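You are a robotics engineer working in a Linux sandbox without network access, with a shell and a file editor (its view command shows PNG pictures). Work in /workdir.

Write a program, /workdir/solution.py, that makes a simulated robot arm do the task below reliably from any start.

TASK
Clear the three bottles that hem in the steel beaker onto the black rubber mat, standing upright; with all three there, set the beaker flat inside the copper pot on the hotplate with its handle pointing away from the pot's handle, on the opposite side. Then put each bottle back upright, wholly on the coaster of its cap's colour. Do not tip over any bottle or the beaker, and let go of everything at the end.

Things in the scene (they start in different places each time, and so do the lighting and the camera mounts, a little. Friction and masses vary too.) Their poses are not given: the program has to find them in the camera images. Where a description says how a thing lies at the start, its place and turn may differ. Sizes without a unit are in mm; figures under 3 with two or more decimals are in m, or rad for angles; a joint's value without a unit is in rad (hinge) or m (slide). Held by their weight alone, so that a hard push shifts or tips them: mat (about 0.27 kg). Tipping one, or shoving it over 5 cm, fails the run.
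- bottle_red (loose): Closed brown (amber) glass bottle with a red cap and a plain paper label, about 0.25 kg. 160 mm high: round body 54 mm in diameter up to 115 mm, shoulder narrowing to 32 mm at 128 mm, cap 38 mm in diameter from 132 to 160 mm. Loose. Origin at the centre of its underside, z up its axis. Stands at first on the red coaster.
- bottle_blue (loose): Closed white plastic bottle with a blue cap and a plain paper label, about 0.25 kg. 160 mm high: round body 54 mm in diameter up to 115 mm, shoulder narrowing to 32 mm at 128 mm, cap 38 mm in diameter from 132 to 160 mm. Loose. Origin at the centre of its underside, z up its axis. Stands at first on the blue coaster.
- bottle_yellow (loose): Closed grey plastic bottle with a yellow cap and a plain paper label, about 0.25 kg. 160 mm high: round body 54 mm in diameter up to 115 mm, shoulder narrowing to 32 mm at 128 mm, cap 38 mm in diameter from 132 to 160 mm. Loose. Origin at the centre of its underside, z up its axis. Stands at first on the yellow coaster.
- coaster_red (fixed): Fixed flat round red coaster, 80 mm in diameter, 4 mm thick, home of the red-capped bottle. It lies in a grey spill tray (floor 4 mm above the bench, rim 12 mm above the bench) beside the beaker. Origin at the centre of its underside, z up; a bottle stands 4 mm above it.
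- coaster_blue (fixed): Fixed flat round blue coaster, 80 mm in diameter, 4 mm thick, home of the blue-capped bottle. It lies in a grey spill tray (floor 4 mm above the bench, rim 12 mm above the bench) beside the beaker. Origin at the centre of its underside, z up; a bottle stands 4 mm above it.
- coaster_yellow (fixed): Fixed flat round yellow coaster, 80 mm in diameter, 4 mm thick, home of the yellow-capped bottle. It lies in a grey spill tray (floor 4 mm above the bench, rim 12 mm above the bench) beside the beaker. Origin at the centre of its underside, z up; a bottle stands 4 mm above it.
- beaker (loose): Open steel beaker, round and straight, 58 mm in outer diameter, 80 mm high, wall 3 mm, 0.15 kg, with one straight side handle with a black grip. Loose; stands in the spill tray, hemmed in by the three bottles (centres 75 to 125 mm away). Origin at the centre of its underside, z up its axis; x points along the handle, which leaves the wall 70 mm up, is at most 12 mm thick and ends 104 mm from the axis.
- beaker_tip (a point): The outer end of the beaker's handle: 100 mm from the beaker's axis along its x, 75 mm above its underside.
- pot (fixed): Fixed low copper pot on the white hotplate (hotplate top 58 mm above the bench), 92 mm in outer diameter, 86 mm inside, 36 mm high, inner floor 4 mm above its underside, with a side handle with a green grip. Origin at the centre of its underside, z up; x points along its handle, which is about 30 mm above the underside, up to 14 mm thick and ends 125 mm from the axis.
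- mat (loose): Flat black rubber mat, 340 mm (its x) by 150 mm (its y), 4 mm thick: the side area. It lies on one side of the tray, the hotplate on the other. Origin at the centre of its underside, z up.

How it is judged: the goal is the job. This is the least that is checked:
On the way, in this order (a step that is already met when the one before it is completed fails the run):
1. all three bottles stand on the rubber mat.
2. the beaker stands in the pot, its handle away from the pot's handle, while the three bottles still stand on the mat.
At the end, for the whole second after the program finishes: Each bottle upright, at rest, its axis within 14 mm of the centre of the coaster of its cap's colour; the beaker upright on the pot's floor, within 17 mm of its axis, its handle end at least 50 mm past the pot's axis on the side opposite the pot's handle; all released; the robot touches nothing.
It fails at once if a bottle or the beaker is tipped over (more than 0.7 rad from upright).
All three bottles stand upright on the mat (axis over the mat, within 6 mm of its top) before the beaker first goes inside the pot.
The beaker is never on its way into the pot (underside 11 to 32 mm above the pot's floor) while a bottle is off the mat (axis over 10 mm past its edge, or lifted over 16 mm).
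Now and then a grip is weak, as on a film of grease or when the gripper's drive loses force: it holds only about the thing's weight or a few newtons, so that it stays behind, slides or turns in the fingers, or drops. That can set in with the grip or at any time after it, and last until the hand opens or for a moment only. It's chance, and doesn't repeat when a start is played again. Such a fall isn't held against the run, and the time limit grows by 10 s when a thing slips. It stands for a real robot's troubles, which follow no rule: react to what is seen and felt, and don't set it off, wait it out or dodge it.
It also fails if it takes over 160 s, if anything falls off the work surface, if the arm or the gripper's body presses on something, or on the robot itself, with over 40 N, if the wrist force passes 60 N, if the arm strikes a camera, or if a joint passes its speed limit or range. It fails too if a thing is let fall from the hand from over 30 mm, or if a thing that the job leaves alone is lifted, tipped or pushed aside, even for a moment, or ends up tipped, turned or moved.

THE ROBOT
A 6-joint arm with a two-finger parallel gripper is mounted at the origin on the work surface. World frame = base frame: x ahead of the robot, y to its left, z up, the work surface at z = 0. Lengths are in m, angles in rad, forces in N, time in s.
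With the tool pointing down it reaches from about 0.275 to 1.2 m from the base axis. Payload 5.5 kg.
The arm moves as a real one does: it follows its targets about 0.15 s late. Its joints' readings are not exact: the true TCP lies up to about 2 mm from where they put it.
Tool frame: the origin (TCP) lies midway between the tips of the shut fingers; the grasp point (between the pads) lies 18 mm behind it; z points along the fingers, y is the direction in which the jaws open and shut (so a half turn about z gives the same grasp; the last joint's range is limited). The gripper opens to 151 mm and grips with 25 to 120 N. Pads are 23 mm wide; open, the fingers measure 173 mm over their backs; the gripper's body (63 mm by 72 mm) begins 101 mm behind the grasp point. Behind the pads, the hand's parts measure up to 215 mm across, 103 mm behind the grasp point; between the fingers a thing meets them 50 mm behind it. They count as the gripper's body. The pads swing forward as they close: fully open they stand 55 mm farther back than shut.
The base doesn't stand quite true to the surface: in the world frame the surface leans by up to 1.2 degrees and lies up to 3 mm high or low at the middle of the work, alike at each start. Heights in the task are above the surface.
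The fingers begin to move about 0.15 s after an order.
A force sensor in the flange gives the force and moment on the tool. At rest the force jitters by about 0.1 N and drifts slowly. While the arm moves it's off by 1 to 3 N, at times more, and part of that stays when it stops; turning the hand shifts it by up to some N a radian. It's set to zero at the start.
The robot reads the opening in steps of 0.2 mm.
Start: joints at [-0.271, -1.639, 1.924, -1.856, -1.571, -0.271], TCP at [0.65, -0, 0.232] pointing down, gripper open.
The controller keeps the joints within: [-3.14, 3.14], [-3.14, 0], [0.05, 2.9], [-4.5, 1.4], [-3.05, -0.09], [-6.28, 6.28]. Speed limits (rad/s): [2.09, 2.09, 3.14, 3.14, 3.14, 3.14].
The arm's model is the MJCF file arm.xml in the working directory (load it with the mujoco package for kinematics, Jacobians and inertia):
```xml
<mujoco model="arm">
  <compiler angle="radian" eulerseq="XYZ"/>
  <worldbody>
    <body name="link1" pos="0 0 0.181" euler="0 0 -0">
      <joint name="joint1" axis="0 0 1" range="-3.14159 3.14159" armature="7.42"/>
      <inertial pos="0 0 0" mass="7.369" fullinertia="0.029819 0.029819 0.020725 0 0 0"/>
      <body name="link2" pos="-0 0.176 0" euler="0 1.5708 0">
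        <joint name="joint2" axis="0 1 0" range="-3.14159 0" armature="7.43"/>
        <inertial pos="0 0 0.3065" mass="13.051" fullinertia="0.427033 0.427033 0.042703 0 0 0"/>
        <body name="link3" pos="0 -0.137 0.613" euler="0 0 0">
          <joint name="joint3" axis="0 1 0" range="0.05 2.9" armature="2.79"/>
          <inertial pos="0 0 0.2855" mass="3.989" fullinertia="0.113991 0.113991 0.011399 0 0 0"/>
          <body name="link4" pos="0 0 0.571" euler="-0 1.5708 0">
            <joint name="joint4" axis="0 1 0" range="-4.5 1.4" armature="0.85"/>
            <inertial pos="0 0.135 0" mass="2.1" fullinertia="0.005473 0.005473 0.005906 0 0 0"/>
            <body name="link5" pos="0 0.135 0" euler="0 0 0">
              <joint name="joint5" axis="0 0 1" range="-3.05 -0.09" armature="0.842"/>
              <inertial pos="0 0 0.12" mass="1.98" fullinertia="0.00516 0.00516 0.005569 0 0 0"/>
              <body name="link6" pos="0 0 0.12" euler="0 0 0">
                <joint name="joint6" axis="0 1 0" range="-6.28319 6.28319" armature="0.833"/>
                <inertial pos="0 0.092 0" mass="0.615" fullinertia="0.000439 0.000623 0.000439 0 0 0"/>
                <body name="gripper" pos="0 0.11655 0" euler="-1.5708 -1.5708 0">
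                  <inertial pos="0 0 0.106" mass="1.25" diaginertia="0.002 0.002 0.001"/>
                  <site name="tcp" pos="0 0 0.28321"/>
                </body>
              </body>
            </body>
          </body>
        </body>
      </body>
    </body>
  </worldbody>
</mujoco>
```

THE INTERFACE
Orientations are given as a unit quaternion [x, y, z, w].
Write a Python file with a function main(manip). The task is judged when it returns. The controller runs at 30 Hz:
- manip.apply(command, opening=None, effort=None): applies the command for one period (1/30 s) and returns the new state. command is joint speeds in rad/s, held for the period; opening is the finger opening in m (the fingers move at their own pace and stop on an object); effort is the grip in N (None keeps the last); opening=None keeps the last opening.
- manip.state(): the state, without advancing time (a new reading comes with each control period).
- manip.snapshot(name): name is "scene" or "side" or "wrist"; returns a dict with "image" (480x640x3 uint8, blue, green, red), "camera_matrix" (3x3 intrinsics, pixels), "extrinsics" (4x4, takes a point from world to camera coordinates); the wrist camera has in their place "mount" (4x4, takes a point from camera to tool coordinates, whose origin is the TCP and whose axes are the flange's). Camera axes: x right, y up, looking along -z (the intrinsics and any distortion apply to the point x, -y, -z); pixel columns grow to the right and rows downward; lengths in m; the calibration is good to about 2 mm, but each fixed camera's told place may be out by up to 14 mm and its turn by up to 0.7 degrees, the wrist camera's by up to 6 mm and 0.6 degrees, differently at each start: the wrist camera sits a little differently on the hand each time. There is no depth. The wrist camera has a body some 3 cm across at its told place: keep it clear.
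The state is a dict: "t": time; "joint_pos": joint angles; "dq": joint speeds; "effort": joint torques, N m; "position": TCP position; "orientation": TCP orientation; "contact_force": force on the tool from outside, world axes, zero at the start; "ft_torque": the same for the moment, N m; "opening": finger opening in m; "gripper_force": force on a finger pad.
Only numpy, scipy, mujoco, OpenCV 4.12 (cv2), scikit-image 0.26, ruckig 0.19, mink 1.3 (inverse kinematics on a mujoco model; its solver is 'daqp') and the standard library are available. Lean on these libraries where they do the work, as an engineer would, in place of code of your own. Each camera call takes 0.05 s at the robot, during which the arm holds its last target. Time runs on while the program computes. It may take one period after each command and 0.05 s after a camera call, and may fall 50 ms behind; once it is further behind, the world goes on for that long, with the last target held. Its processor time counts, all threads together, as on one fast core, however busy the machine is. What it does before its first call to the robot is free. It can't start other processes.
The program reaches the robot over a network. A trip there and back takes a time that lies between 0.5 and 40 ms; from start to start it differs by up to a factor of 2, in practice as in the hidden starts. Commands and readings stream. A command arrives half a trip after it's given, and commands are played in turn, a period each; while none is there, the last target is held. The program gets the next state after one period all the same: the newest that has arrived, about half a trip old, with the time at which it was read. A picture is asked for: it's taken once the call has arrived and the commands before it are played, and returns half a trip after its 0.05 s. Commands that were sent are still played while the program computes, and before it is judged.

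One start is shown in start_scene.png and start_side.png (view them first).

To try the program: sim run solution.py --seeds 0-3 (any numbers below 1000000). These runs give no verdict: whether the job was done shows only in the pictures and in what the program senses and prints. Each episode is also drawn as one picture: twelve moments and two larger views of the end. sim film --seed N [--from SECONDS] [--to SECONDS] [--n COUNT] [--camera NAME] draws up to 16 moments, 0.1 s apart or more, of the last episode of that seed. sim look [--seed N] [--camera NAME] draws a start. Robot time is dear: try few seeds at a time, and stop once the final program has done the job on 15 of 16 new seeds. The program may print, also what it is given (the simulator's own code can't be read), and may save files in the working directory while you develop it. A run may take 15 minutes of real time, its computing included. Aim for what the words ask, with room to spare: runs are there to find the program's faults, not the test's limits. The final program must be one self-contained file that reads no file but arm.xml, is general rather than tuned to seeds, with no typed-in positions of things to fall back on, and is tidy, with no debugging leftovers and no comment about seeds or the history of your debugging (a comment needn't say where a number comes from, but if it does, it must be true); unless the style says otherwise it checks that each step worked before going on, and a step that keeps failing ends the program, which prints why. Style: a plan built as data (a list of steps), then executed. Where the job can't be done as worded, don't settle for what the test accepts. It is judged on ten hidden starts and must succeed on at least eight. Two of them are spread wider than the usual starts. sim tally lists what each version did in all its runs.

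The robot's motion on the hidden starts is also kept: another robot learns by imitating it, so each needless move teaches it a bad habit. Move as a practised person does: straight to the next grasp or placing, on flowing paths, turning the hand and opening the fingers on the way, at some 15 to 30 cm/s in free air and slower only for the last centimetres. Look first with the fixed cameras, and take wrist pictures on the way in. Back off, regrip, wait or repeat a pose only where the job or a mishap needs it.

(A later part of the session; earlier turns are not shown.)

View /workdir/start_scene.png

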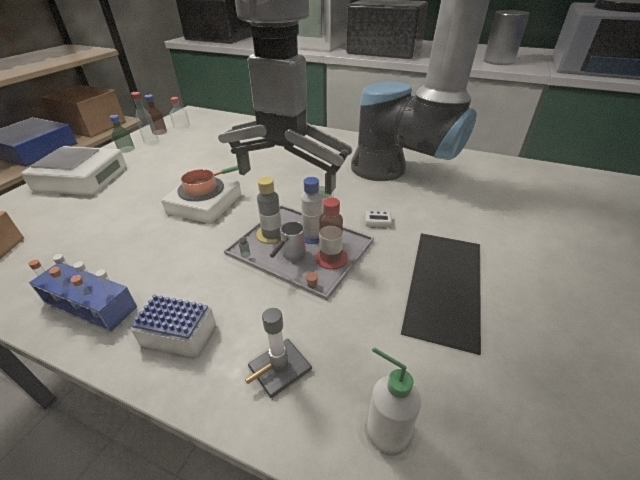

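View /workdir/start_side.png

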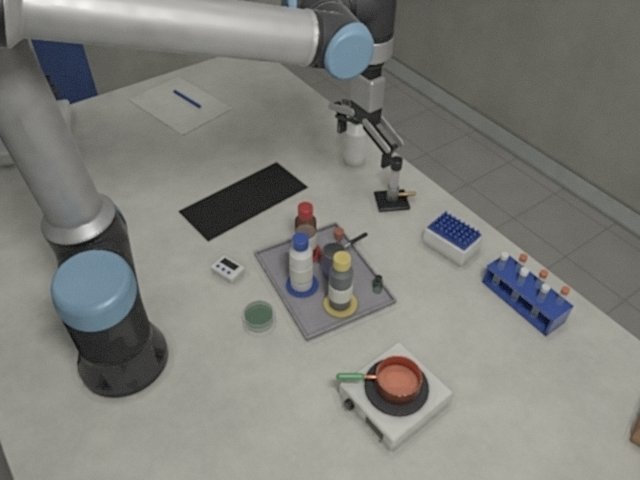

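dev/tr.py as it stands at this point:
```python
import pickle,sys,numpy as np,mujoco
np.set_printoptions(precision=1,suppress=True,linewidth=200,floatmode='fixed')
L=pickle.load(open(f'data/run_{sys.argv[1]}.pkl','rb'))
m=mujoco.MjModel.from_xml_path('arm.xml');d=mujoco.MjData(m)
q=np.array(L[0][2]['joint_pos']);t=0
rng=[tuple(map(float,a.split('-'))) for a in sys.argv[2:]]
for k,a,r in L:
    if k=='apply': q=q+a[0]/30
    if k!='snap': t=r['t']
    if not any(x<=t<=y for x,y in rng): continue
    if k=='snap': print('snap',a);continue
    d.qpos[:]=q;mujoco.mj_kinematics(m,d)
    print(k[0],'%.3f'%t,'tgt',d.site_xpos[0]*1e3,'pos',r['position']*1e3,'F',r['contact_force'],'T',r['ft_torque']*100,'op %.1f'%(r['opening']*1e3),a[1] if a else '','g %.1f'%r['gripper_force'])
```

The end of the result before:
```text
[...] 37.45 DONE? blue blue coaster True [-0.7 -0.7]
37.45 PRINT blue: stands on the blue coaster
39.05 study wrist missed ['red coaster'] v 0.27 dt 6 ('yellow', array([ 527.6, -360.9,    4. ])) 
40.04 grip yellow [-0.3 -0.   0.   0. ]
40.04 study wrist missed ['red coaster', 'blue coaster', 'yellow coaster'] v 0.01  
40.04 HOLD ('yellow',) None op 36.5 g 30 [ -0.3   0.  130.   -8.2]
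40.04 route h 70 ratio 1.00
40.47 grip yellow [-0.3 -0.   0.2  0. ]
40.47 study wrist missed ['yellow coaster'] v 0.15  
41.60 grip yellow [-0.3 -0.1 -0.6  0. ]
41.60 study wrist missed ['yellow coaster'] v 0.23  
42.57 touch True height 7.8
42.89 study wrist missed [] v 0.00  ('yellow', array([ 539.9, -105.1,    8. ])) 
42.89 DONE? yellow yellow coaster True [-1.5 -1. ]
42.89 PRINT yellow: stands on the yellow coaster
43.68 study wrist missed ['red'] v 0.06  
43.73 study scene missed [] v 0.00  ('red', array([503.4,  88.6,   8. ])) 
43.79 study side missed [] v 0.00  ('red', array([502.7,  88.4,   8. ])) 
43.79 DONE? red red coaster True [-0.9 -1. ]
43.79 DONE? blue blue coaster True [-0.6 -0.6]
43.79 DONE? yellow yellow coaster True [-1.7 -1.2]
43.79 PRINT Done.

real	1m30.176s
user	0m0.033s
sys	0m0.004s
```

View /workdir/pics/film_27_2.png

```bash
cd /workdir; awk '$1>13 && $1<35' data/run_2179534.txt; python dev/tr.py 2179534 14.0-16.7 24.9-27.0 | cut -c1-140
```

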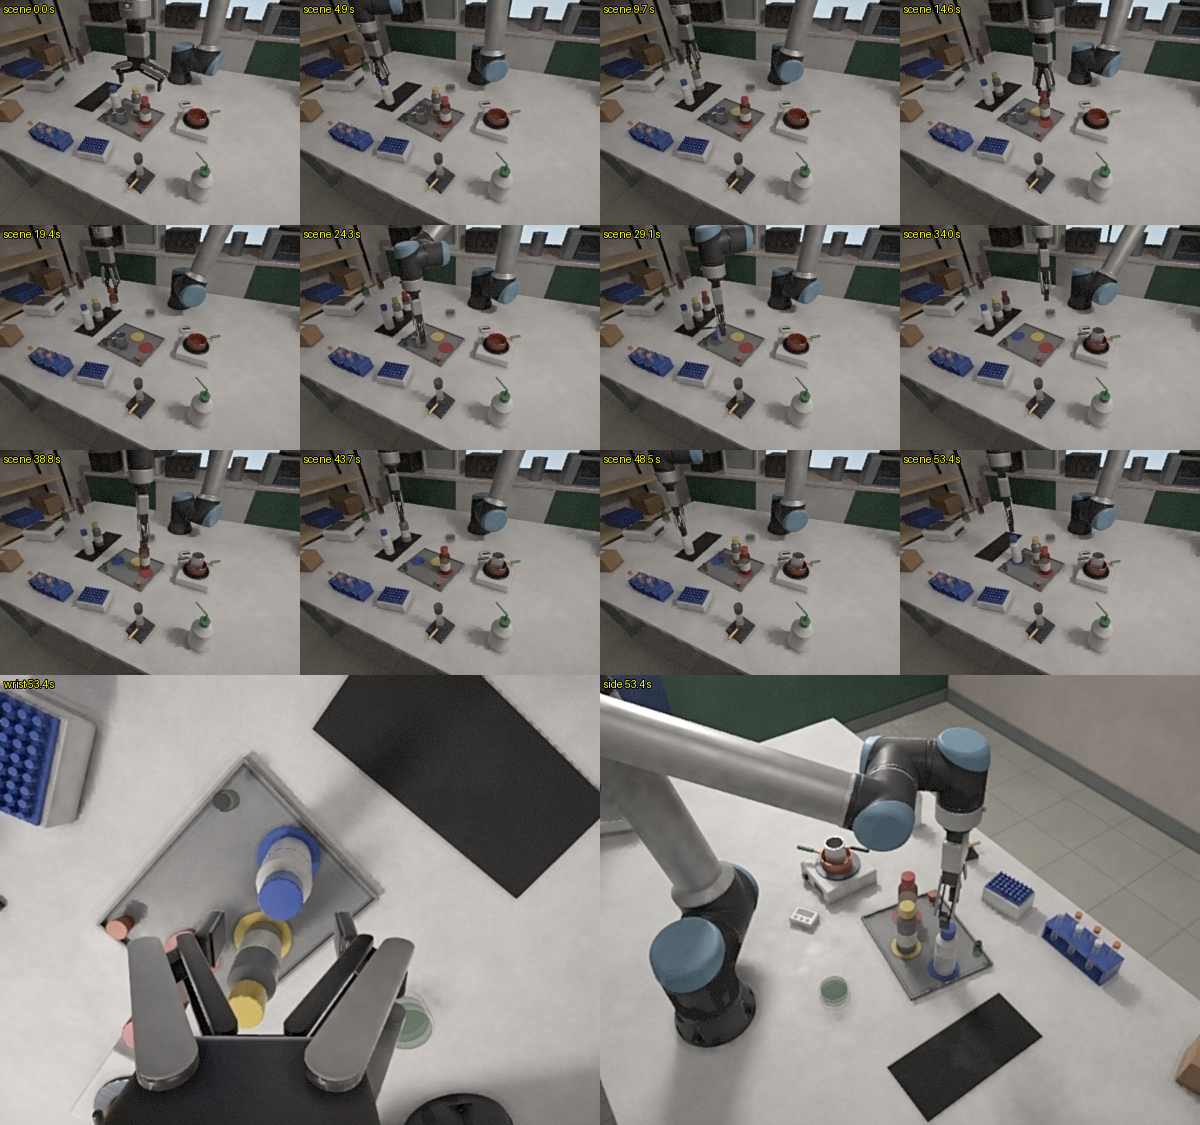

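```text
13.69 grip red [0.1 1.9 0.  0. ]
13.69 study wrist missed [] v 0.00  ('red coaster', array([548., -34.,   4.])) hb -43
13.69 HOLD ('red',) None op 36.5 g 30 [ -0.3   0.  130.1 -14. ]
13.69 route h 70 ratio 1.00
14.12 grip red [0.1 2.  4.3 0. ]
14.12 study wrist missed [] v 0.15 dt 10 ('mat', array([ 414.4, -440.9,    0. ])) 
14.28 grip red [0.  2.1 5.4 0. ]
16.02 touch True height 7.1
16.84 study wrist missed [] v 0.00  ('red', array([547.3, -35.9,   8. ])) 
16.84 PRINT red: it slipped at the lift and was put back
16.84 DONE? red mat False [232.9 404. ]
17.43 grip red [0.3 1.9 0.  0. ]
17.43 study wrist missed [] v 0.00  ('red coaster', array([547.8, -34.1,   4. ])) hb -43
17.43 HOLD ('red',) None op 36.5 g 30 [ -0.3   0.  129.9 -14.2]
17.43 route h 70 ratio 1.00
17.86 grip red [0.2 2.  0.5 0. ]
17.86 study wrist missed [] v 0.15 dt 4 ('mat', array([ 414.4, -441.2,    0. ])) 
19.88 grip red [0.2 2.  0.8 0. ]
19.88 study wrist missed [] v 0.23 dt -0 ('mat', array([ 414.3, -441.1,    0. ])) 
20.78 touch True height 4.6
21.11 study wrist missed [] v 0.00  ('red', array([ 314.5, -439.7,    4. ])) 
21.11 DONE? red mat True [0.1 0.3]
21.11 PRINT red: stands on the mat
22.94 study wrist missed [] v 0.27 dt 16 ('beaker', array([ 587.6, -156.3,    4. ])) hb -43
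24.03 grip beaker [-2.5  1.5  0.  14.6]
24.03 study wrist missed ['red coaster', 'yellow coaster', 'mat'] v 0.01  
24.03 HOLD ('beaker',) None op 58.1 g 32 [-0.3  0.  39.9 -9. ]
24.47 grip beaker [-2.5  1.4  0.7 14. ]
24.47 study wrist missed ['pot'] v 0.16  
24.69 grip beaker None
26.79 study wrist missed [] v 0.00  ('beaker', array([ 583.2, -141.9,    3. ])) hb -56
26.79 PRINT beaker: it slipped out of the fingers
26.79 DONE? beaker pot False [ 104.1 -358.8]
27.38 study wrist missed ['mat'] v 0.21 dt -1 ('beaker', array([ 583.4, -142.8,    1.9])) hb -56
28.48 grip beaker [-2.3  1.   0.   5. ]
28.48 study wrist missed ['red coaster', 'yellow coaster', 'mat'] v 0.01  
28.48 HOLD ('beaker',) None op 58.1 g 31 [-0.3  0.  39.6 -7. ]
28.90 grip beaker [-2.2  1.  -0.3  4.7]
28.90 study wrist missed ['pot'] v 0.15  
30.12 grip beaker [-2.2  1.  -0.1  8.1]
30.12 study wrist missed ['pot'] v 0.24  
30.69 grip beaker [-2.1  0.9  0.1 13.6]
30.69 study wrist missed ['pot'] v 0.23  
31.79 touch True height 59.3
32.12 study wrist missed [] v 0.00  ('beaker', array([478. , 217.2,  62. ])) hb -54
32.12 DONE? beaker pot True [-1.6 -0.1]
32.12 PRINT beaker: stands on the pot
a 14.025 tgt [549.5 -33.8 171.1] pos [549.4 -33.0 147.0] F [-0.6 -1.0 -3.8] T [-26.7   3.2  -0.2] op 36.3 0.0 g 29.3
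a 14.058 tgt [548.8 -35.1 177.5] pos [549.4 -33.2 151.4] F [ 0.3 -0.2 -4.8] T [10.2  0.3  0.5] op 36.2 0.0 g 31.0
snap wrist
s 14.125 tgt [548.8 -35.1 177.5] pos [549.3 -33.7 161.9] F [ 0.4  0.1 -1.7] T [ 2.4  6.9 -0.0] op 36.2  g 30.6
a 14.158 tgt [548.9 -35.1 177.5] pos [549.4 -34.2 166.6] F [ 1.4 -0.6  0.5] T [-3.6 -0.4  0.7] op 36.2 0.0 g 30.6
a 14.192 tgt [548.9 -35.1 177.5] pos [549.5 -34.5 170.3] F [-0.3 -0.4  0.0] T [-5.1 -1.6 -1.3] op 36.2 0.0 g 30.6
a 14.225 tgt [548.9 -35.1 177.5] pos [549.4 -34.7 172.8] F [-0.4 -0.2 -1.5] T [-3.5  1.2 -0.2] op 36.2 0.0 g 30.6
snap wrist
s 14.283 tgt [548.9 -35.1 177.5] pos [549.2 -34.9 175.2] F [-0.2 -0.1 -2.5] T [-0.9  3.5 -0.5] op 36.2  g 30.6
a 14.317 tgt [549.0 -34.9 177.4] pos [549.0 -35.0 176.0] F [ 0.2  0.5 -2.3] T [-0.8  3.9  0.7] op 36.2 0.0 g 30.6
a 14.350 tgt [549.3 -34.5 177.2] pos [548.9 -35.0 176.4] F [-0.3 -0.2 -2.6] T [-1.4  4.6  0.1] op 36.2 0.0 g 30.6
a 14.383 tgt [549.7 -34.0 176.2] pos [548.9 -34.9 176.7] F [-0.1 -0.2 -2.6] T [-2.4  5.4 -0.1] op 36.2 0.0 g 30.6
a 14.417 tgt [549.9 -33.6 174.4] pos [549.0 -34.8 176.8] F [ 0.2 -0.2 -2.4] T [-5.2  5.5  0.4] op 36.2 0.0 g 30.6
a 14.450 tgt [550.0 -33.5 171.8] pos [549.1 -34.6 176.7] F [-0.0 -0.2 -2.1] T [-1.8  5.0  0.9] op 36.2 0.0 g 30.6
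a 14.483 tgt [550.1 -33.4 169.3] pos [549.3 -34.3 176.1] F [-0.2 -0.3 -1.5] T [0.7 3.8 0.0] op 36.2 0.0 g 30.6
a 14.517 tgt [550.1 -33.3 167.0] pos [549.6 -34.1 175.1] F [ 0.0 -0.2 -2.2] T [1.4 0.9 0.5] op 36.2 0.0 g 30.6
a 14.550 tgt [550.2 -33.3 165.0] pos [549.7 -33.9 173.6] F [-0.4  0.0 -2.3] T [ 0.6  0.2 -0.3] op 36.2 0.0 g 30.6
a 14.583 tgt [550.2 -33.3 163.0] pos [549.8 -33.7 171.8] F [-0.3  0.7 -2.1] T [ 0.1  0.7 -0.1] op 36.2 0.0 g 30.6
a 14.617 tgt [550.2 -33.3 161.4] pos [549.9 -33.6 169.9] F [-0.1  0.4 -1.9] T [1.7 1.7 0.4] op 36.2 0.0 g 30.6
a 14.650 tgt [550.2 -33.3 160.3] pos [549.9 -33.4 167.9] F [ 0.1  0.1 -2.0] T [ 1.3  1.0 -0.2] op 36.2 0.0 g 30.6
a 14.683 tgt [550.2 -33.3 159.7] pos [549.9 -33.3 166.0] F [ 0.1 -0.3 -2.6] T [1.1 1.9 0.6] op 36.2 0.0 g 30.6
a 14.717 tgt [550.2 -33.3 159.7] pos [549.9 -33.3 164.2] F [ 0.5 -0.0 -3.1] T [1.3 2.1 0.4] op 36.2 0.0 g 30.6
a 14.750 tgt [550.2 -33.3 159.7] pos [549.8 -33.2 162.8] F [ 0.4 -0.2 -2.9] T [0.0 2.6 1.0] op 36.2 0.0 g 30.6
a 14.783 tgt [550.2 -33.3 159.7] pos [549.8 -33.2 161.7] F [-0.5  0.1 -3.1] T [ 0.2  2.6 -0.8] op 36.2 0.0 g 30.6
a 14.817 tgt [550.2 -33.3 159.1] pos [549.8 -33.2 160.9] F [-0.5 -0.3 -3.0] T [ 0.1  3.0 -0.5] op 36.2 0.0 g 30.6
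a 14.850 tgt [550.2 -33.3 158.5] pos [549.8 -33.2 160.3] F [-0.3 -0.2 -2.7] T [-0.6  2.9 -0.3] op 36.2 0.0 g 30.6
a 14.883 tgt [550.2 -33.3 157.9] pos [549.9 -33.2 159.9] F [-0.2 -0.2 -2.5] T [-0.6  1.3 -0.7] op 36.2 0.0 g 30.6
a 14.917 tgt [550.2 -33.3 157.3] pos [549.9 -33.2 159.4] F [-0.5 -0.2 -2.3] T [-0.6  1.6 -0.0] op 36.2 0.0 g 30.6
a 14.950 tgt [550.2 -33.3 156.7] pos [550.0 -33.2 159.0] F [-0.2 -0.2 -2.2] T [-0.4  1.7  0.3] op 36.2 0.0 g 30.6
a 14.983 tgt [550.2 -33.3 156.1] pos [550.0 -33.2 158.4] F [-0.5 -0.1 -2.1] T [-1.1  1.7 -0.2] op 36.2 0.0 g 30.6
a 15.017 tgt [550.2 -33.3 155.5] pos [550.0 -33.2 157.9] F [-0.5 -0.2 -2.2] T [-0.8  2.0 -0.2] op 36.2 0.0 g 30.6
a 15.050 tgt [550.2 -33.3 154.9] pos [550.0 -33.2 157.3] F [-0.1  0.1 -2.1] T [-0.8  2.0  0.1] op 36.2 0.0 g 30.6
a 15.083 tgt [550.2 -33.3 154.3] pos [550.0 -33.2 156.7] F [-0.6  0.2 -2.2] T [-1.7  2.5 -0.5] op 36.2 0.0 g 30.6
a 15.117 tgt [550.2 -33.3 153.7] pos [550.0 -33.2 156.2] F [-0.7  0.1 -2.1] T [-0.4  2.8 -0.4] op 36.2 0.0 g 30.6
a 15.150 tgt [550.2 -33.3 153.1] pos [550.0 -33.2 155.6] F [-0.4  0.1 -1.9] T [-1.0  2.3 -1.4] op 36.2 0.0 g 30.6
a 15.183 tgt [550.2 -33.3 152.5] pos [550.0 -33.2 155.0] F [-0.5  0.2 -2.2] T [-0.2  1.6 -0.5] op 36.2 0.0 g 30.6
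a 15.217 tgt [550.2 -33.3 151.9] pos [550.0 -33.2 154.4] F [-0.1  0.0 -2.5] T [-0.6  1.4 -0.5] op 36.2 0.0 g 30.6
a 15.250 tgt [550.2 -33.3 151.3] pos [550.0 -33.2 153.8] F [-0.3  0.0 -2.5] T [-0.7  2.8  1.0] op 36.2 0.0 g 30.6
a 15.283 tgt [550.2 -33.3 150.7] pos [550.0 -33.2 153.2] F [-0.3  0.1 -2.0] T [-0.2  1.8  0.2] op 36.2 0.0 g 30.6
a 15.317 tgt [550.2 -33.3 150.1] pos [550.0 -33.2 152.6] F [-0.3  0.1 -1.9] T [ 0.0  1.5 -1.0] op 36.2 0.0 g 30.6
a 15.350 tgt [550.2 -33.3 149.5] pos [550.0 -33.2 152.0] F [-0.3  0.2 -2.3] T [-0.2  2.2  0.7] op 36.2 0.0 g 30.6
a 15.383 tgt [550.2 -33.3 148.9] pos [550.0 -33.2 151.4] F [ 0.0  0.2 -2.1] T [-1.7  1.4  0.5] op 36.2 0.0 g 30.6
a 15.417 tgt [550.2 -33.3 148.3] pos [550.0 -33.2 150.8] F [ 0.4 -0.2 -2.0] T [-1.4  2.6  0.7] op 36.2 0.0 g 30.6
a 15.450 tgt [550.2 -33.3 147.7] pos [550.0 -33.2 150.2] F [ 0.2 -0.3 -1.6] T [-1.0  2.0 -0.4] op 36.2 0.0 g 30.6
a 15.483 tgt [550.2 -33.3 147.1] pos [550.0 -33.2 149.6] F [-0.2 -0.2 -1.3] T [-1.4  2.6 -0.1] op 36.2 0.0 g 30.6
a 15.517 tgt [550.2 -33.3 146.5] pos [550.0 -33.2 149.0] F [-0.2 -0.1 -1.7] T [-1.2  1.8 -1.0] op 36.2 0.0 g 30.6
a 15.550 tgt [550.2 -33.3 145.9] pos [550.0 -33.2 148.4] F [-0.1  0.2 -1.8] T [-0.9  2.2  0.7] op 36.2 0.0 g 30.6
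a 15.583 tgt [550.2 -33.3 145.3] pos [550.0 -33.2 147.8] F [-0.2  0.1 -2.0] T [-0.5  1.9 -0.0] op 36.2 0.0 g 30.6
a 15.617 tgt [550.2 -33.3 144.7] pos [550.0 -33.2 147.2] F [-0.1 -0.1 -1.9] T [-0.8  2.6 -0.6] op 36.2 0.0 g 30.6
a 15.650 tgt [550.2 -33.3 144.1] pos [550.0 -33.2 146.6] F [ 0.0  0.1 -2.2] T [-1.2  1.5 -0.3] op 36.2 0.0 g 30.6
a 15.683 tgt [550.2 -33.3 143.5] pos [550.0 -33.2 146.0] F [ 0.3 -0.0 -2.0] T [-0.6  2.1  0.2] op 36.2 0.0 g 30.6
a 15.717 tgt [550.2 -33.3 142.9] pos [550.0 -33.2 145.4] F [ 0.2 -0.4 -2.2] T [-0.4  1.9  0.8] op 36.2 0.0 g 30.6
a 15.750 tgt [550.2 -33.3 142.3] pos [550.0 -33.2 144.8] F [-0.4  0.0 -2.2] T [-0.4  2.1 -1.0] op 36.2 0.0 g 30.6
a 15.783 tgt [550.2 -33.3 141.7] pos [550.0 -33.2 144.2] F [-0.1  0.1 -2.0] T [-0.3  1.8  0.3] op 36.2 0.0 g 30.6
a 15.817 tgt [550.2 -33.3 141.1] pos [550.0 -33.2 143.6] F [-0.2  0.3 -2.1] T [-0.9  2.7 -0.5] op 36.2 0.0 g 30.6
a 15.850 tgt [550.2 -33.3 140.5] pos [550.0 -33.2 143.0] F [-0.4  0.2 -2.0] T [-1.5  1.9 -0.1] op 36.2 0.0 g 30.6
a 15.883 tgt [550.2 -33.3 139.9] pos [550.0 -33.2 142.4] F [ 0.1  0.3 -2.1] T [-0.5  2.4 -1.0] op 36.2 0.0 g 30.6
a 15.917 tgt [550.2 -33.3 139.3] pos [550.0 -33.2 141.8] F [-0.3  0.7 -2.0] T [-1.5  1.7 -0.8] op 36.2 0.0 g 30.6
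a 15.950 tgt [550.2 -33.3 138.7] pos [550.0 -33.2 141.2] F [ 0.2 -0.1 -2.0] T [-0.9  2.5 -0.3] op 36.2 0.0 g 30.6
a 15.983 tgt [550.2 -33.3 138.1] pos [550.0 -33.2 140.6] F [-4.2  0.2 14.0] T [ 17.9 130.9   0.7] op 36.2 0.0 g 32.6
a 16.017 tgt [550.2 -33.3 140.9] pos [550.4 -33.3 140.5] F [-2.5  0.7 16.9] T [ 72.6 101.7   1.1] op 36.2 0.0 g 32.3
a 16.050 tgt [550.2 -33.3 140.9] pos [550.8 -33.4 140.5] F [-2.6  1.7 16.4] T [ 90.0 102.6   2.2] op 36.2 0.074 g 32.3
a 16.083 tgt [550.2 -33.3 140.9] pos [550.9 -33.4 140.6] F [-2.2  1.3  9.9] T [61.8 79.9  1.3] op 36.2 0.074 g 31.8
a 16.117 tgt [550.2 -33.3 140.9] pos [550.7 -33.4 140.7] F [-1.8  0.7  6.0] T [38.9 59.6  0.5] op 36.2 0.074 g 31.3
a 16.150 tgt [550.2 -33.3 140.9] pos [550.5 -33.3 140.7] F [-1.3  0.3  3.1] T [23.8 44.3  0.3] op 36.2 0.074 g 31.1
a 16.183 tgt [550.2 -33.3 140.9] pos [550.4 -33.3 140.7] F [-0.0 -0.1 -1.2] T [ 3.5  5.5 -0.0] op 36.8 0.074 g 17.8
a 16.217 tgt [550.2 -33.3 140.9] pos [550.2 -33.3 140.7] F [-0.0 -0.3  0.6] T [0.2 2.9 1.2] op 41.3 0.074 g 0.0
a 16.250 tgt [550.2 -33.3 140.9] pos [550.2 -33.3 140.7] F [ 0.1 -0.2  0.5] T [0.1 1.2 0.3] op 46.5 0.074 g 0.0
a 16.283 tgt [550.2 -33.3 140.9] pos [550.2 -33.3 140.8] F [ 0.3 -0.1  0.2] T [-0.0  0.9  0.1] op 51.7 0.074 g 0.0
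a 16.317 tgt [550.2 -33.3 140.9] pos [550.2 -33.3 140.8] F [ 0.1 -0.2  0.5] T [-0.3  1.0  0.6] op 57.1 0.074 g 0.0
a 16.350 tgt [550.2 -33.3 140.9] pos [550.2 -33.3 140.8] F [ 0.4 -0.1  0.6] T [0.3 0.6 0.5] op 62.5 0.074 g 0.0
a 16.383 tgt [550.2 -33.3 140.9] pos [550.2 -33.3 140.9] F [-0.1 -0.1  0.6] T [-0.0  1.2 -0.8] op 67.8 0.074 g 0.0
a 16.417 tgt [550.2 -33.3 140.9] pos [550.2 -33.3 140.9] F [ 0.1 -0.2  0.7] T [-0.3  1.1  0.2] op 72.8 0.074 g 0.0
a 16.450 tgt [550.2 -33.3 140.9] pos [550.2 -33.3 140.9] F [ 0.1 -0.2  0.3] T [-1.2 -0.0  0.5] op 73.9 0.074 g 0.0
a 16.483 tgt [550.2 -33.3 140.9] pos [550.2 -33.3 140.9] F [ 0.1 -0.1  0.4] T [-0.5  0.0  0.9] op 73.9 0.074 g 0.0
a 16.517 tgt [550.2 -33.3 140.9] pos [550.2 -33.3 140.9] F [ 0.3 -0.2  0.4] T [-0.8  0.2  0.3] op 73.9 0.074 g 0.0
a 16.550 tgt [550.2 -33.3 140.9] pos [550.2 -33.3 140.9] F [ 0.5 -0.2  0.3] T [-0.6  0.3 -0.2] op 73.9 0.074 g 0.0
a 16.583 tgt [550.2 -33.3 140.9] pos [550.2 -33.3 140.9] F [ 0.2 -0.1  0.4] T [-0.3  0.3  0.7] op 73.9 0.074 g 0.0
a 16.617 tgt [550.2 -33.3 140.9] pos [550.2 -33.3 140.9] F [-0.1 -0.1  0.1] T [-0.4 -0.3  0.4] op 73.9 0.074 g 0.0
a 16.650 tgt [550.2 -33.3 140.9] pos [550.2 -33.3 140.9] F [ 0.1 -0.2  0.4] T [-0.5  0.1  0.3] op 73.9 0.074 g 0.0
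a 16.683 tgt [550.2 -33.3 140.9] pos [550.2 -33.3 140.9] F [ 0.1 -0.3  0.0] T [-0.7 -0.2  0.6] op 73.9 0.074 g 0.0
a 24.925 tgt [ 588.1 -155.5  100.7] pos [ 588.2 -155.6  100.5] F [-1.3 -1.6  0.0] T [ 0.9 -0.8  1.1] op 11.1 0.092 g 0.0
a 24.958 tgt [ 588.1 -155.5  100.7] pos [ 588.2 -155.6  100.6] F [-1.2 -1.6 -0.2] T [ 1.1 -0.9  0.6] op 16.5 0.092 g 0.0
a 24.992 tgt [ 588.1 -155.5  100.7] pos [ 588.1 -155.6  100.6] F [-1.4 -1.4 -0.1] T [ 1.8 -0.9  0.4] op 21.9 0.092 g 0.0
a 25.025 tgt [ 588.1 -155.5  100.7] pos [ 588.1 -155.6  100.6] F [-1.3 -1.7 -0.3] T [ 1.9 -0.5  1.1] op 27.1 0.092 g 0.0
a 25.058 tgt [ 588.1 -155.5  100.7] pos [ 588.1 -155.5  100.7] F [-1.3 -1.8 -0.1] T [ 1.5 -0.7  0.4] op 32.5 0.092 g 0.0
a 25.092 tgt [ 588.1 -155.5  100.7] pos [ 588.1 -155.5  100.7] F [-1.4 -2.0  0.1] T [ 1.1 -1.2 -0.4] op 37.9 0.092 g 0.0
a 25.125 tgt [ 588.1 -155.5  100.7] pos [ 588.1 -155.5  100.7] F [-1.1 -1.5 -0.1] T [ 1.2 -1.2  0.7] op 43.1 0.092 g 0.0
a 25.158 tgt [ 588.1 -155.5  100.7] pos [ 588.1 -155.5  100.7] F [-1.2 -1.9 -0.2] T [ 1.0 -1.0  1.1] op 48.5 0.092 g 0.0
a 25.192 tgt [ 588.1 -155.5  100.7] pos [ 588.1 -155.5  100.7] F [-1.4 -1.6 -0.1] T [ 1.4 -1.0  1.2] op 53.7 0.092 g 0.0
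a 25.225 tgt [ 588.1 -155.5  100.7] pos [ 588.1 -155.6  100.7] F [-1.5 -1.5 -0.2] T [ 1.5 -0.2  1.0] op 59.1 0.092 g 0.0
a 25.258 tgt [ 588.1 -155.5  100.7] pos [ 588.1 -155.5  100.7] F [-1.2 -1.6  0.1] T [ 1.6 -0.7  1.2] op 64.5 0.092 g 0.0
a 25.292 tgt [ 588.1 -155.5  100.7] pos [ 588.1 -155.5  100.7] F [-1.3 -1.7 -0.3] T [1.3 0.2 0.4] op 69.8 0.092 g 0.0
a 25.325 tgt [ 588.1 -155.5  100.7] pos [ 588.1 -155.5  100.7] F [-1.2 -1.6 -0.1] T [ 1.4 -1.0  1.1] op 75.2 0.092 g 0.0
a 25.358 tgt [ 588.1 -155.5  101.0] pos [ 588.1 -155.5  100.7] F [-1.4 -1.6 -0.2] T [ 1.5 -0.3  0.6] op 80.5 0.092 g 0.0
a 25.392 tgt [ 588.1 -155.5  101.6] pos [ 588.1 -155.5  100.7] F [-1.2 -1.5 -0.1] T [ 1.8 -0.2  0.0] op 85.8 0.092 g 0.0
a 25.425 tgt [ 588.1 -155.5  103.0] pos [ 588.1 -155.5  100.8] F [-1.4 -1.7 -0.3] T [ 1.1 -1.0  0.9] op 90.9 0.092 g 0.0
a 25.458 tgt [ 588.1 -155.5  105.0] pos [ 588.0 -155.5  101.0] F [-1.5 -1.7 -0.7] T [ 1.6 -1.9  1.1] op 91.9 0.092 g 0.0
a 25.492 tgt [ 588.1 -155.5  108.1] pos [ 588.0 -155.5  101.5] F [-1.8 -2.0 -0.5] T [ 0.1 -1.1  0.1] op 91.9 0.092 g 0.0
a 25.525 tgt [ 588.1 -155.5  112.1] pos [ 588.0 -155.5  102.3] F [-1.4 -1.7 -0.6] T [ 0.4 -1.4  1.1] op 91.9 0.092 g 0.0
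a 25.558 tgt [ 588.1 -155.5  117.0] pos [ 587.9 -155.4  103.7] F [-1.3 -2.0 -0.9] T [ 0.6 -0.4  0.3] op 91.9 0.092 g 0.0
a 25.592 tgt [ 588.1 -155.5  122.8] pos [ 587.8 -155.4  105.8] F [-1.7 -1.4 -1.3] T [ 0.2 -1.9  0.1] op 91.9 0.092 g 0.0
a 25.625 tgt [ 588.1 -155.5  129.4] pos [ 587.8 -155.4  108.7] F [-1.7 -1.1 -1.5] T [ 1.4 -0.7 -0.1] op 91.9 0.092 g 0.0
a 25.658 tgt [ 588.0 -155.5  137.0] pos [ 587.8 -155.4  112.3] F [-1.2 -1.6 -1.1] T [ 1.7 -1.2  0.6] op 91.9 0.092 g 0.0
a 25.692 tgt [ 588.0 -155.5  145.4] pos [ 587.8 -155.4  116.8] F [-1.3 -1.6 -0.7] T [ 1.8 -1.8  0.6] op 91.9 0.092 g 0.0
a 25.725 tgt [ 588.0 -155.5  154.4] pos [ 587.8 -155.4  122.1] F [-2.1 -1.4 -1.1] T [ 1.5 -2.3  0.1] op 91.9 0.092 g 0.0
a 25.758 tgt [ 588.0 -155.5  163.7] pos [ 587.8 -155.4  128.3] F [-0.0 -2.3 -1.4] T [ 1.4 -1.5  0.6] op 91.9 0.092 g 0.0
a 25.792 tgt [ 588.0 -155.5  173.0] pos [ 587.9 -155.4  135.3] F [-1.9 -1.7 -1.8] T [ 0.6 -1.4  1.0] op 91.9 0.092 g 0.0
a 25.825 tgt [ 588.0 -155.5  182.4] pos [ 588.0 -155.5  143.0] F [-2.4 -1.7 -0.9] T [ 1.6 -1.2  0.4] op 91.9 0.092 g 0.0
a 25.858 tgt [ 588.0 -155.5  191.6] pos [ 588.1 -155.5  151.2] F [-1.2 -2.1 -1.4] T [ 0.5 -1.6  0.7] op 91.9 0.092 g 0.0
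a 25.892 tgt [ 588.0 -155.5  200.6] pos [ 588.2 -155.6  159.8] F [-0.7 -1.8 -1.5] T [ 0.7 -0.2  0.3] op 91.9 0.092 g 0.0
a 25.925 tgt [ 587.9 -155.3  208.9] pos [ 588.3 -155.7  168.6] F [-0.6 -1.5 -0.9] T [ 0.6 -1.3  0.6] op 91.9 0.092 g 0.0
a 25.958 tgt [ 587.4 -154.8  216.2] pos [ 588.4 -155.7  177.5] F [-1.3 -2.1  0.2] T [ 0.0 -2.5  1.1] op 91.9 0.092 g 0.0
a 25.992 tgt [ 586.4 -153.8  222.5] pos [ 588.4 -155.7  186.3] F [-0.8 -2.2 -0.8] T [-1.7 -4.8  0.1] op 91.9 0.092 g 0.0
a 26.025 tgt [ 584.9 -152.2  227.7] pos [ 588.3 -155.6  194.9] F [-1.5 -1.7  0.8] T [-4.6 -7.7  0.2] op 91.9 0.092 g 0.0
a 26.058 tgt [ 582.8 -150.1  231.6] pos [ 588.0 -155.3  202.9] F [-1.9 -1.3  0.7] T [ -7.7 -10.7   0.2] op 91.9 0.092 g 0.0
a 26.092 tgt [ 580.2 -147.4  234.2] pos [ 587.4 -154.6  210.1] F [-0.9 -2.8  2.0] T [ -9.7 -11.7  -0.2] op 91.9 0.092 g 0.0
a 26.125 tgt [ 577.2 -144.2  235.6] pos [ 586.4 -153.6  216.5] F [-1.5 -2.6  1.6] T [-11.1 -13.6   0.7] op 91.9 0.092 g 0.0
a 26.158 tgt [ 574.1 -141.0  236.1] pos [ 585.0 -152.1  221.9] F [-1.0 -2.5  0.7] T [-12.3 -13.8   0.6] op 91.9 0.092 g 0.0
a 26.192 tgt [ 571.4 -138.3  236.2] pos [ 583.1 -150.1  226.2] F [-1.1 -2.3  1.0] T [ -9.4 -11.6   0.4] op 91.9 0.092 g 0.0
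a 26.225 tgt [ 569.4 -136.1  236.2] pos [ 580.8 -147.8  229.5] F [-1.7 -1.6  1.0] T [-4.2 -6.3  0.9] op 91.9 0.092 g 0.0
a 26.258 tgt [ 567.7 -134.4  236.2] pos [ 578.4 -145.2  231.8] F [-2.0 -2.1  0.8] T [ 1.4 -2.2 -0.2] op 91.9 0.092 g 0.0
a 26.292 tgt [ 566.3 -132.9  236.2] pos [ 575.9 -142.7  233.4] F [-1.9 -1.5 -0.1] T [6.4 3.2 0.4] op 91.9 0.092 g 0.0
a 26.325 tgt [ 565.0 -131.6  236.2] pos [ 573.6 -140.3  234.4] F [-2.4 -1.1  0.8] T [7.8 5.3 0.6] op 91.9 0.092 g 0.0
a 26.358 tgt [ 563.9 -130.5  236.2] pos [ 571.5 -138.2  235.1] F [-1.5 -1.1 -0.0] T [ 8.3  5.5 -0.2] op 91.9 0.092 g 0.0
a 26.392 tgt [ 563.1 -129.7  236.2] pos [ 569.6 -136.2  235.5] F [-2.0 -1.4 -0.0] T [8.0 6.0 0.8] op 91.9 0.092 g 0.0
a 26.425 tgt [ 562.7 -129.2  236.2] pos [ 567.9 -134.5  235.8] F [-1.5 -1.2  0.1] T [8.7 6.6 1.4] op 91.9 0.092 g 0.0
a 26.458 tgt [ 562.7 -129.2  236.2] pos [ 566.5 -133.1  235.9] F [-1.4 -1.7 -0.2] T [9.5 7.0 1.1] op 91.9 0.092 g 0.0
a 26.492 tgt [ 562.7 -129.2  236.2] pos [ 565.4 -131.9  236.1] F [-2.0 -1.2  0.0] T [9.8 8.2 0.8] op 91.9 0.092 g 0.0
a 26.525 tgt [ 562.7 -129.2  236.2] pos [ 564.6 -131.1  236.1] F [-1.6 -1.6 -0.1] T [8.8 6.2 0.8] op 91.9 0.092 g 0.0
a 26.558 tgt [ 562.7 -129.2  236.2] pos [ 564.0 -130.5  236.2] F [-1.7 -2.0 -0.3] T [8.4 3.6 1.7] op 91.9 0.092 g 0.0
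a 26.592 tgt [ 562.7 -129.2  236.2] pos [ 563.6 -130.1  236.2] F [-1.5 -2.0 -0.1] T [ 5.5  2.0 -0.3] op 91.9 0.092 g 0.0
a 26.625 tgt [ 562.7 -129.2  236.2] pos [ 563.3 -129.8  236.2] F [-1.4 -2.1  0.1] T [4.8 1.9 1.3] op 91.9 0.092 g 0.0
a 26.658 tgt [ 562.7 -129.2  236.2] pos [ 563.1 -129.6  236.2] F [-1.5 -2.0 -0.1] T [2.8 0.4 0.8] op 91.9 0.092 g 0.0
a 26.692 tgt [ 562.7 -129.2  236.2] pos [ 563.0 -129.5  236.2] F [-1.4 -2.2  0.1] T [2.3 0.3 1.5] op 91.9 0.092 g 0.0
a 26.725 tgt [ 562.7 -129.2  236.2] pos [ 562.9 -129.4  236.2] F [-1.9 -2.5 -0.2] T [ 2.1 -0.3  1.1] op 91.9 0.092 g 0.0
snap wrist
s 26.792 tgt [ 562.7 -129.2  236.2] pos [ 562.8 -129.3  236.2] F [-1.6 -2.4  0.0] T [ 1.6 -0.4  1.0] op 91.9  g 0.0
a 26.825 tgt [ 563.0 -129.4  236.2] pos [ 562.8 -129.3  236.2] F [-1.6 -2.4  0.2] T [ 1.0 -1.0  1.0] op 91.9 0.092 g 0.0
a 26.858 tgt [ 563.5 -129.7  236.2] pos [ 562.8 -129.3  236.2] F [-1.8 -2.4  0.1] T [2.4 0.5 1.4] op 91.9 0.092 g 0.0
a 26.892 tgt [ 564.7 -130.4  236.2] pos [ 562.8 -129.3  236.2] F [-1.6 -2.2  0.1] T [3.8 2.5 0.9] op 91.9 0.092 g 0.0
a 26.925 tgt [ 566.4 -131.4  236.2] pos [ 563.0 -129.4  236.2] F [-2.2 -2.0 -0.1] T [5.7 4.8 1.6] op 91.9 0.092 g 0.0
a 26.958 tgt [ 569.0 -133.0  236.2] pos [ 563.5 -129.7  236.2] F [-2.5 -1.7 -0.4] T [7.0 7.8 0.8] op 91.9 0.092 g 0.0
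a 26.992 tgt [ 572.0 -134.8  235.8] pos [ 564.2 -130.1  236.2] F [-3.0 -0.7 -0.5] T [ 9.1 11.5  0.9] op 91.9 0.092 g 0.0
```

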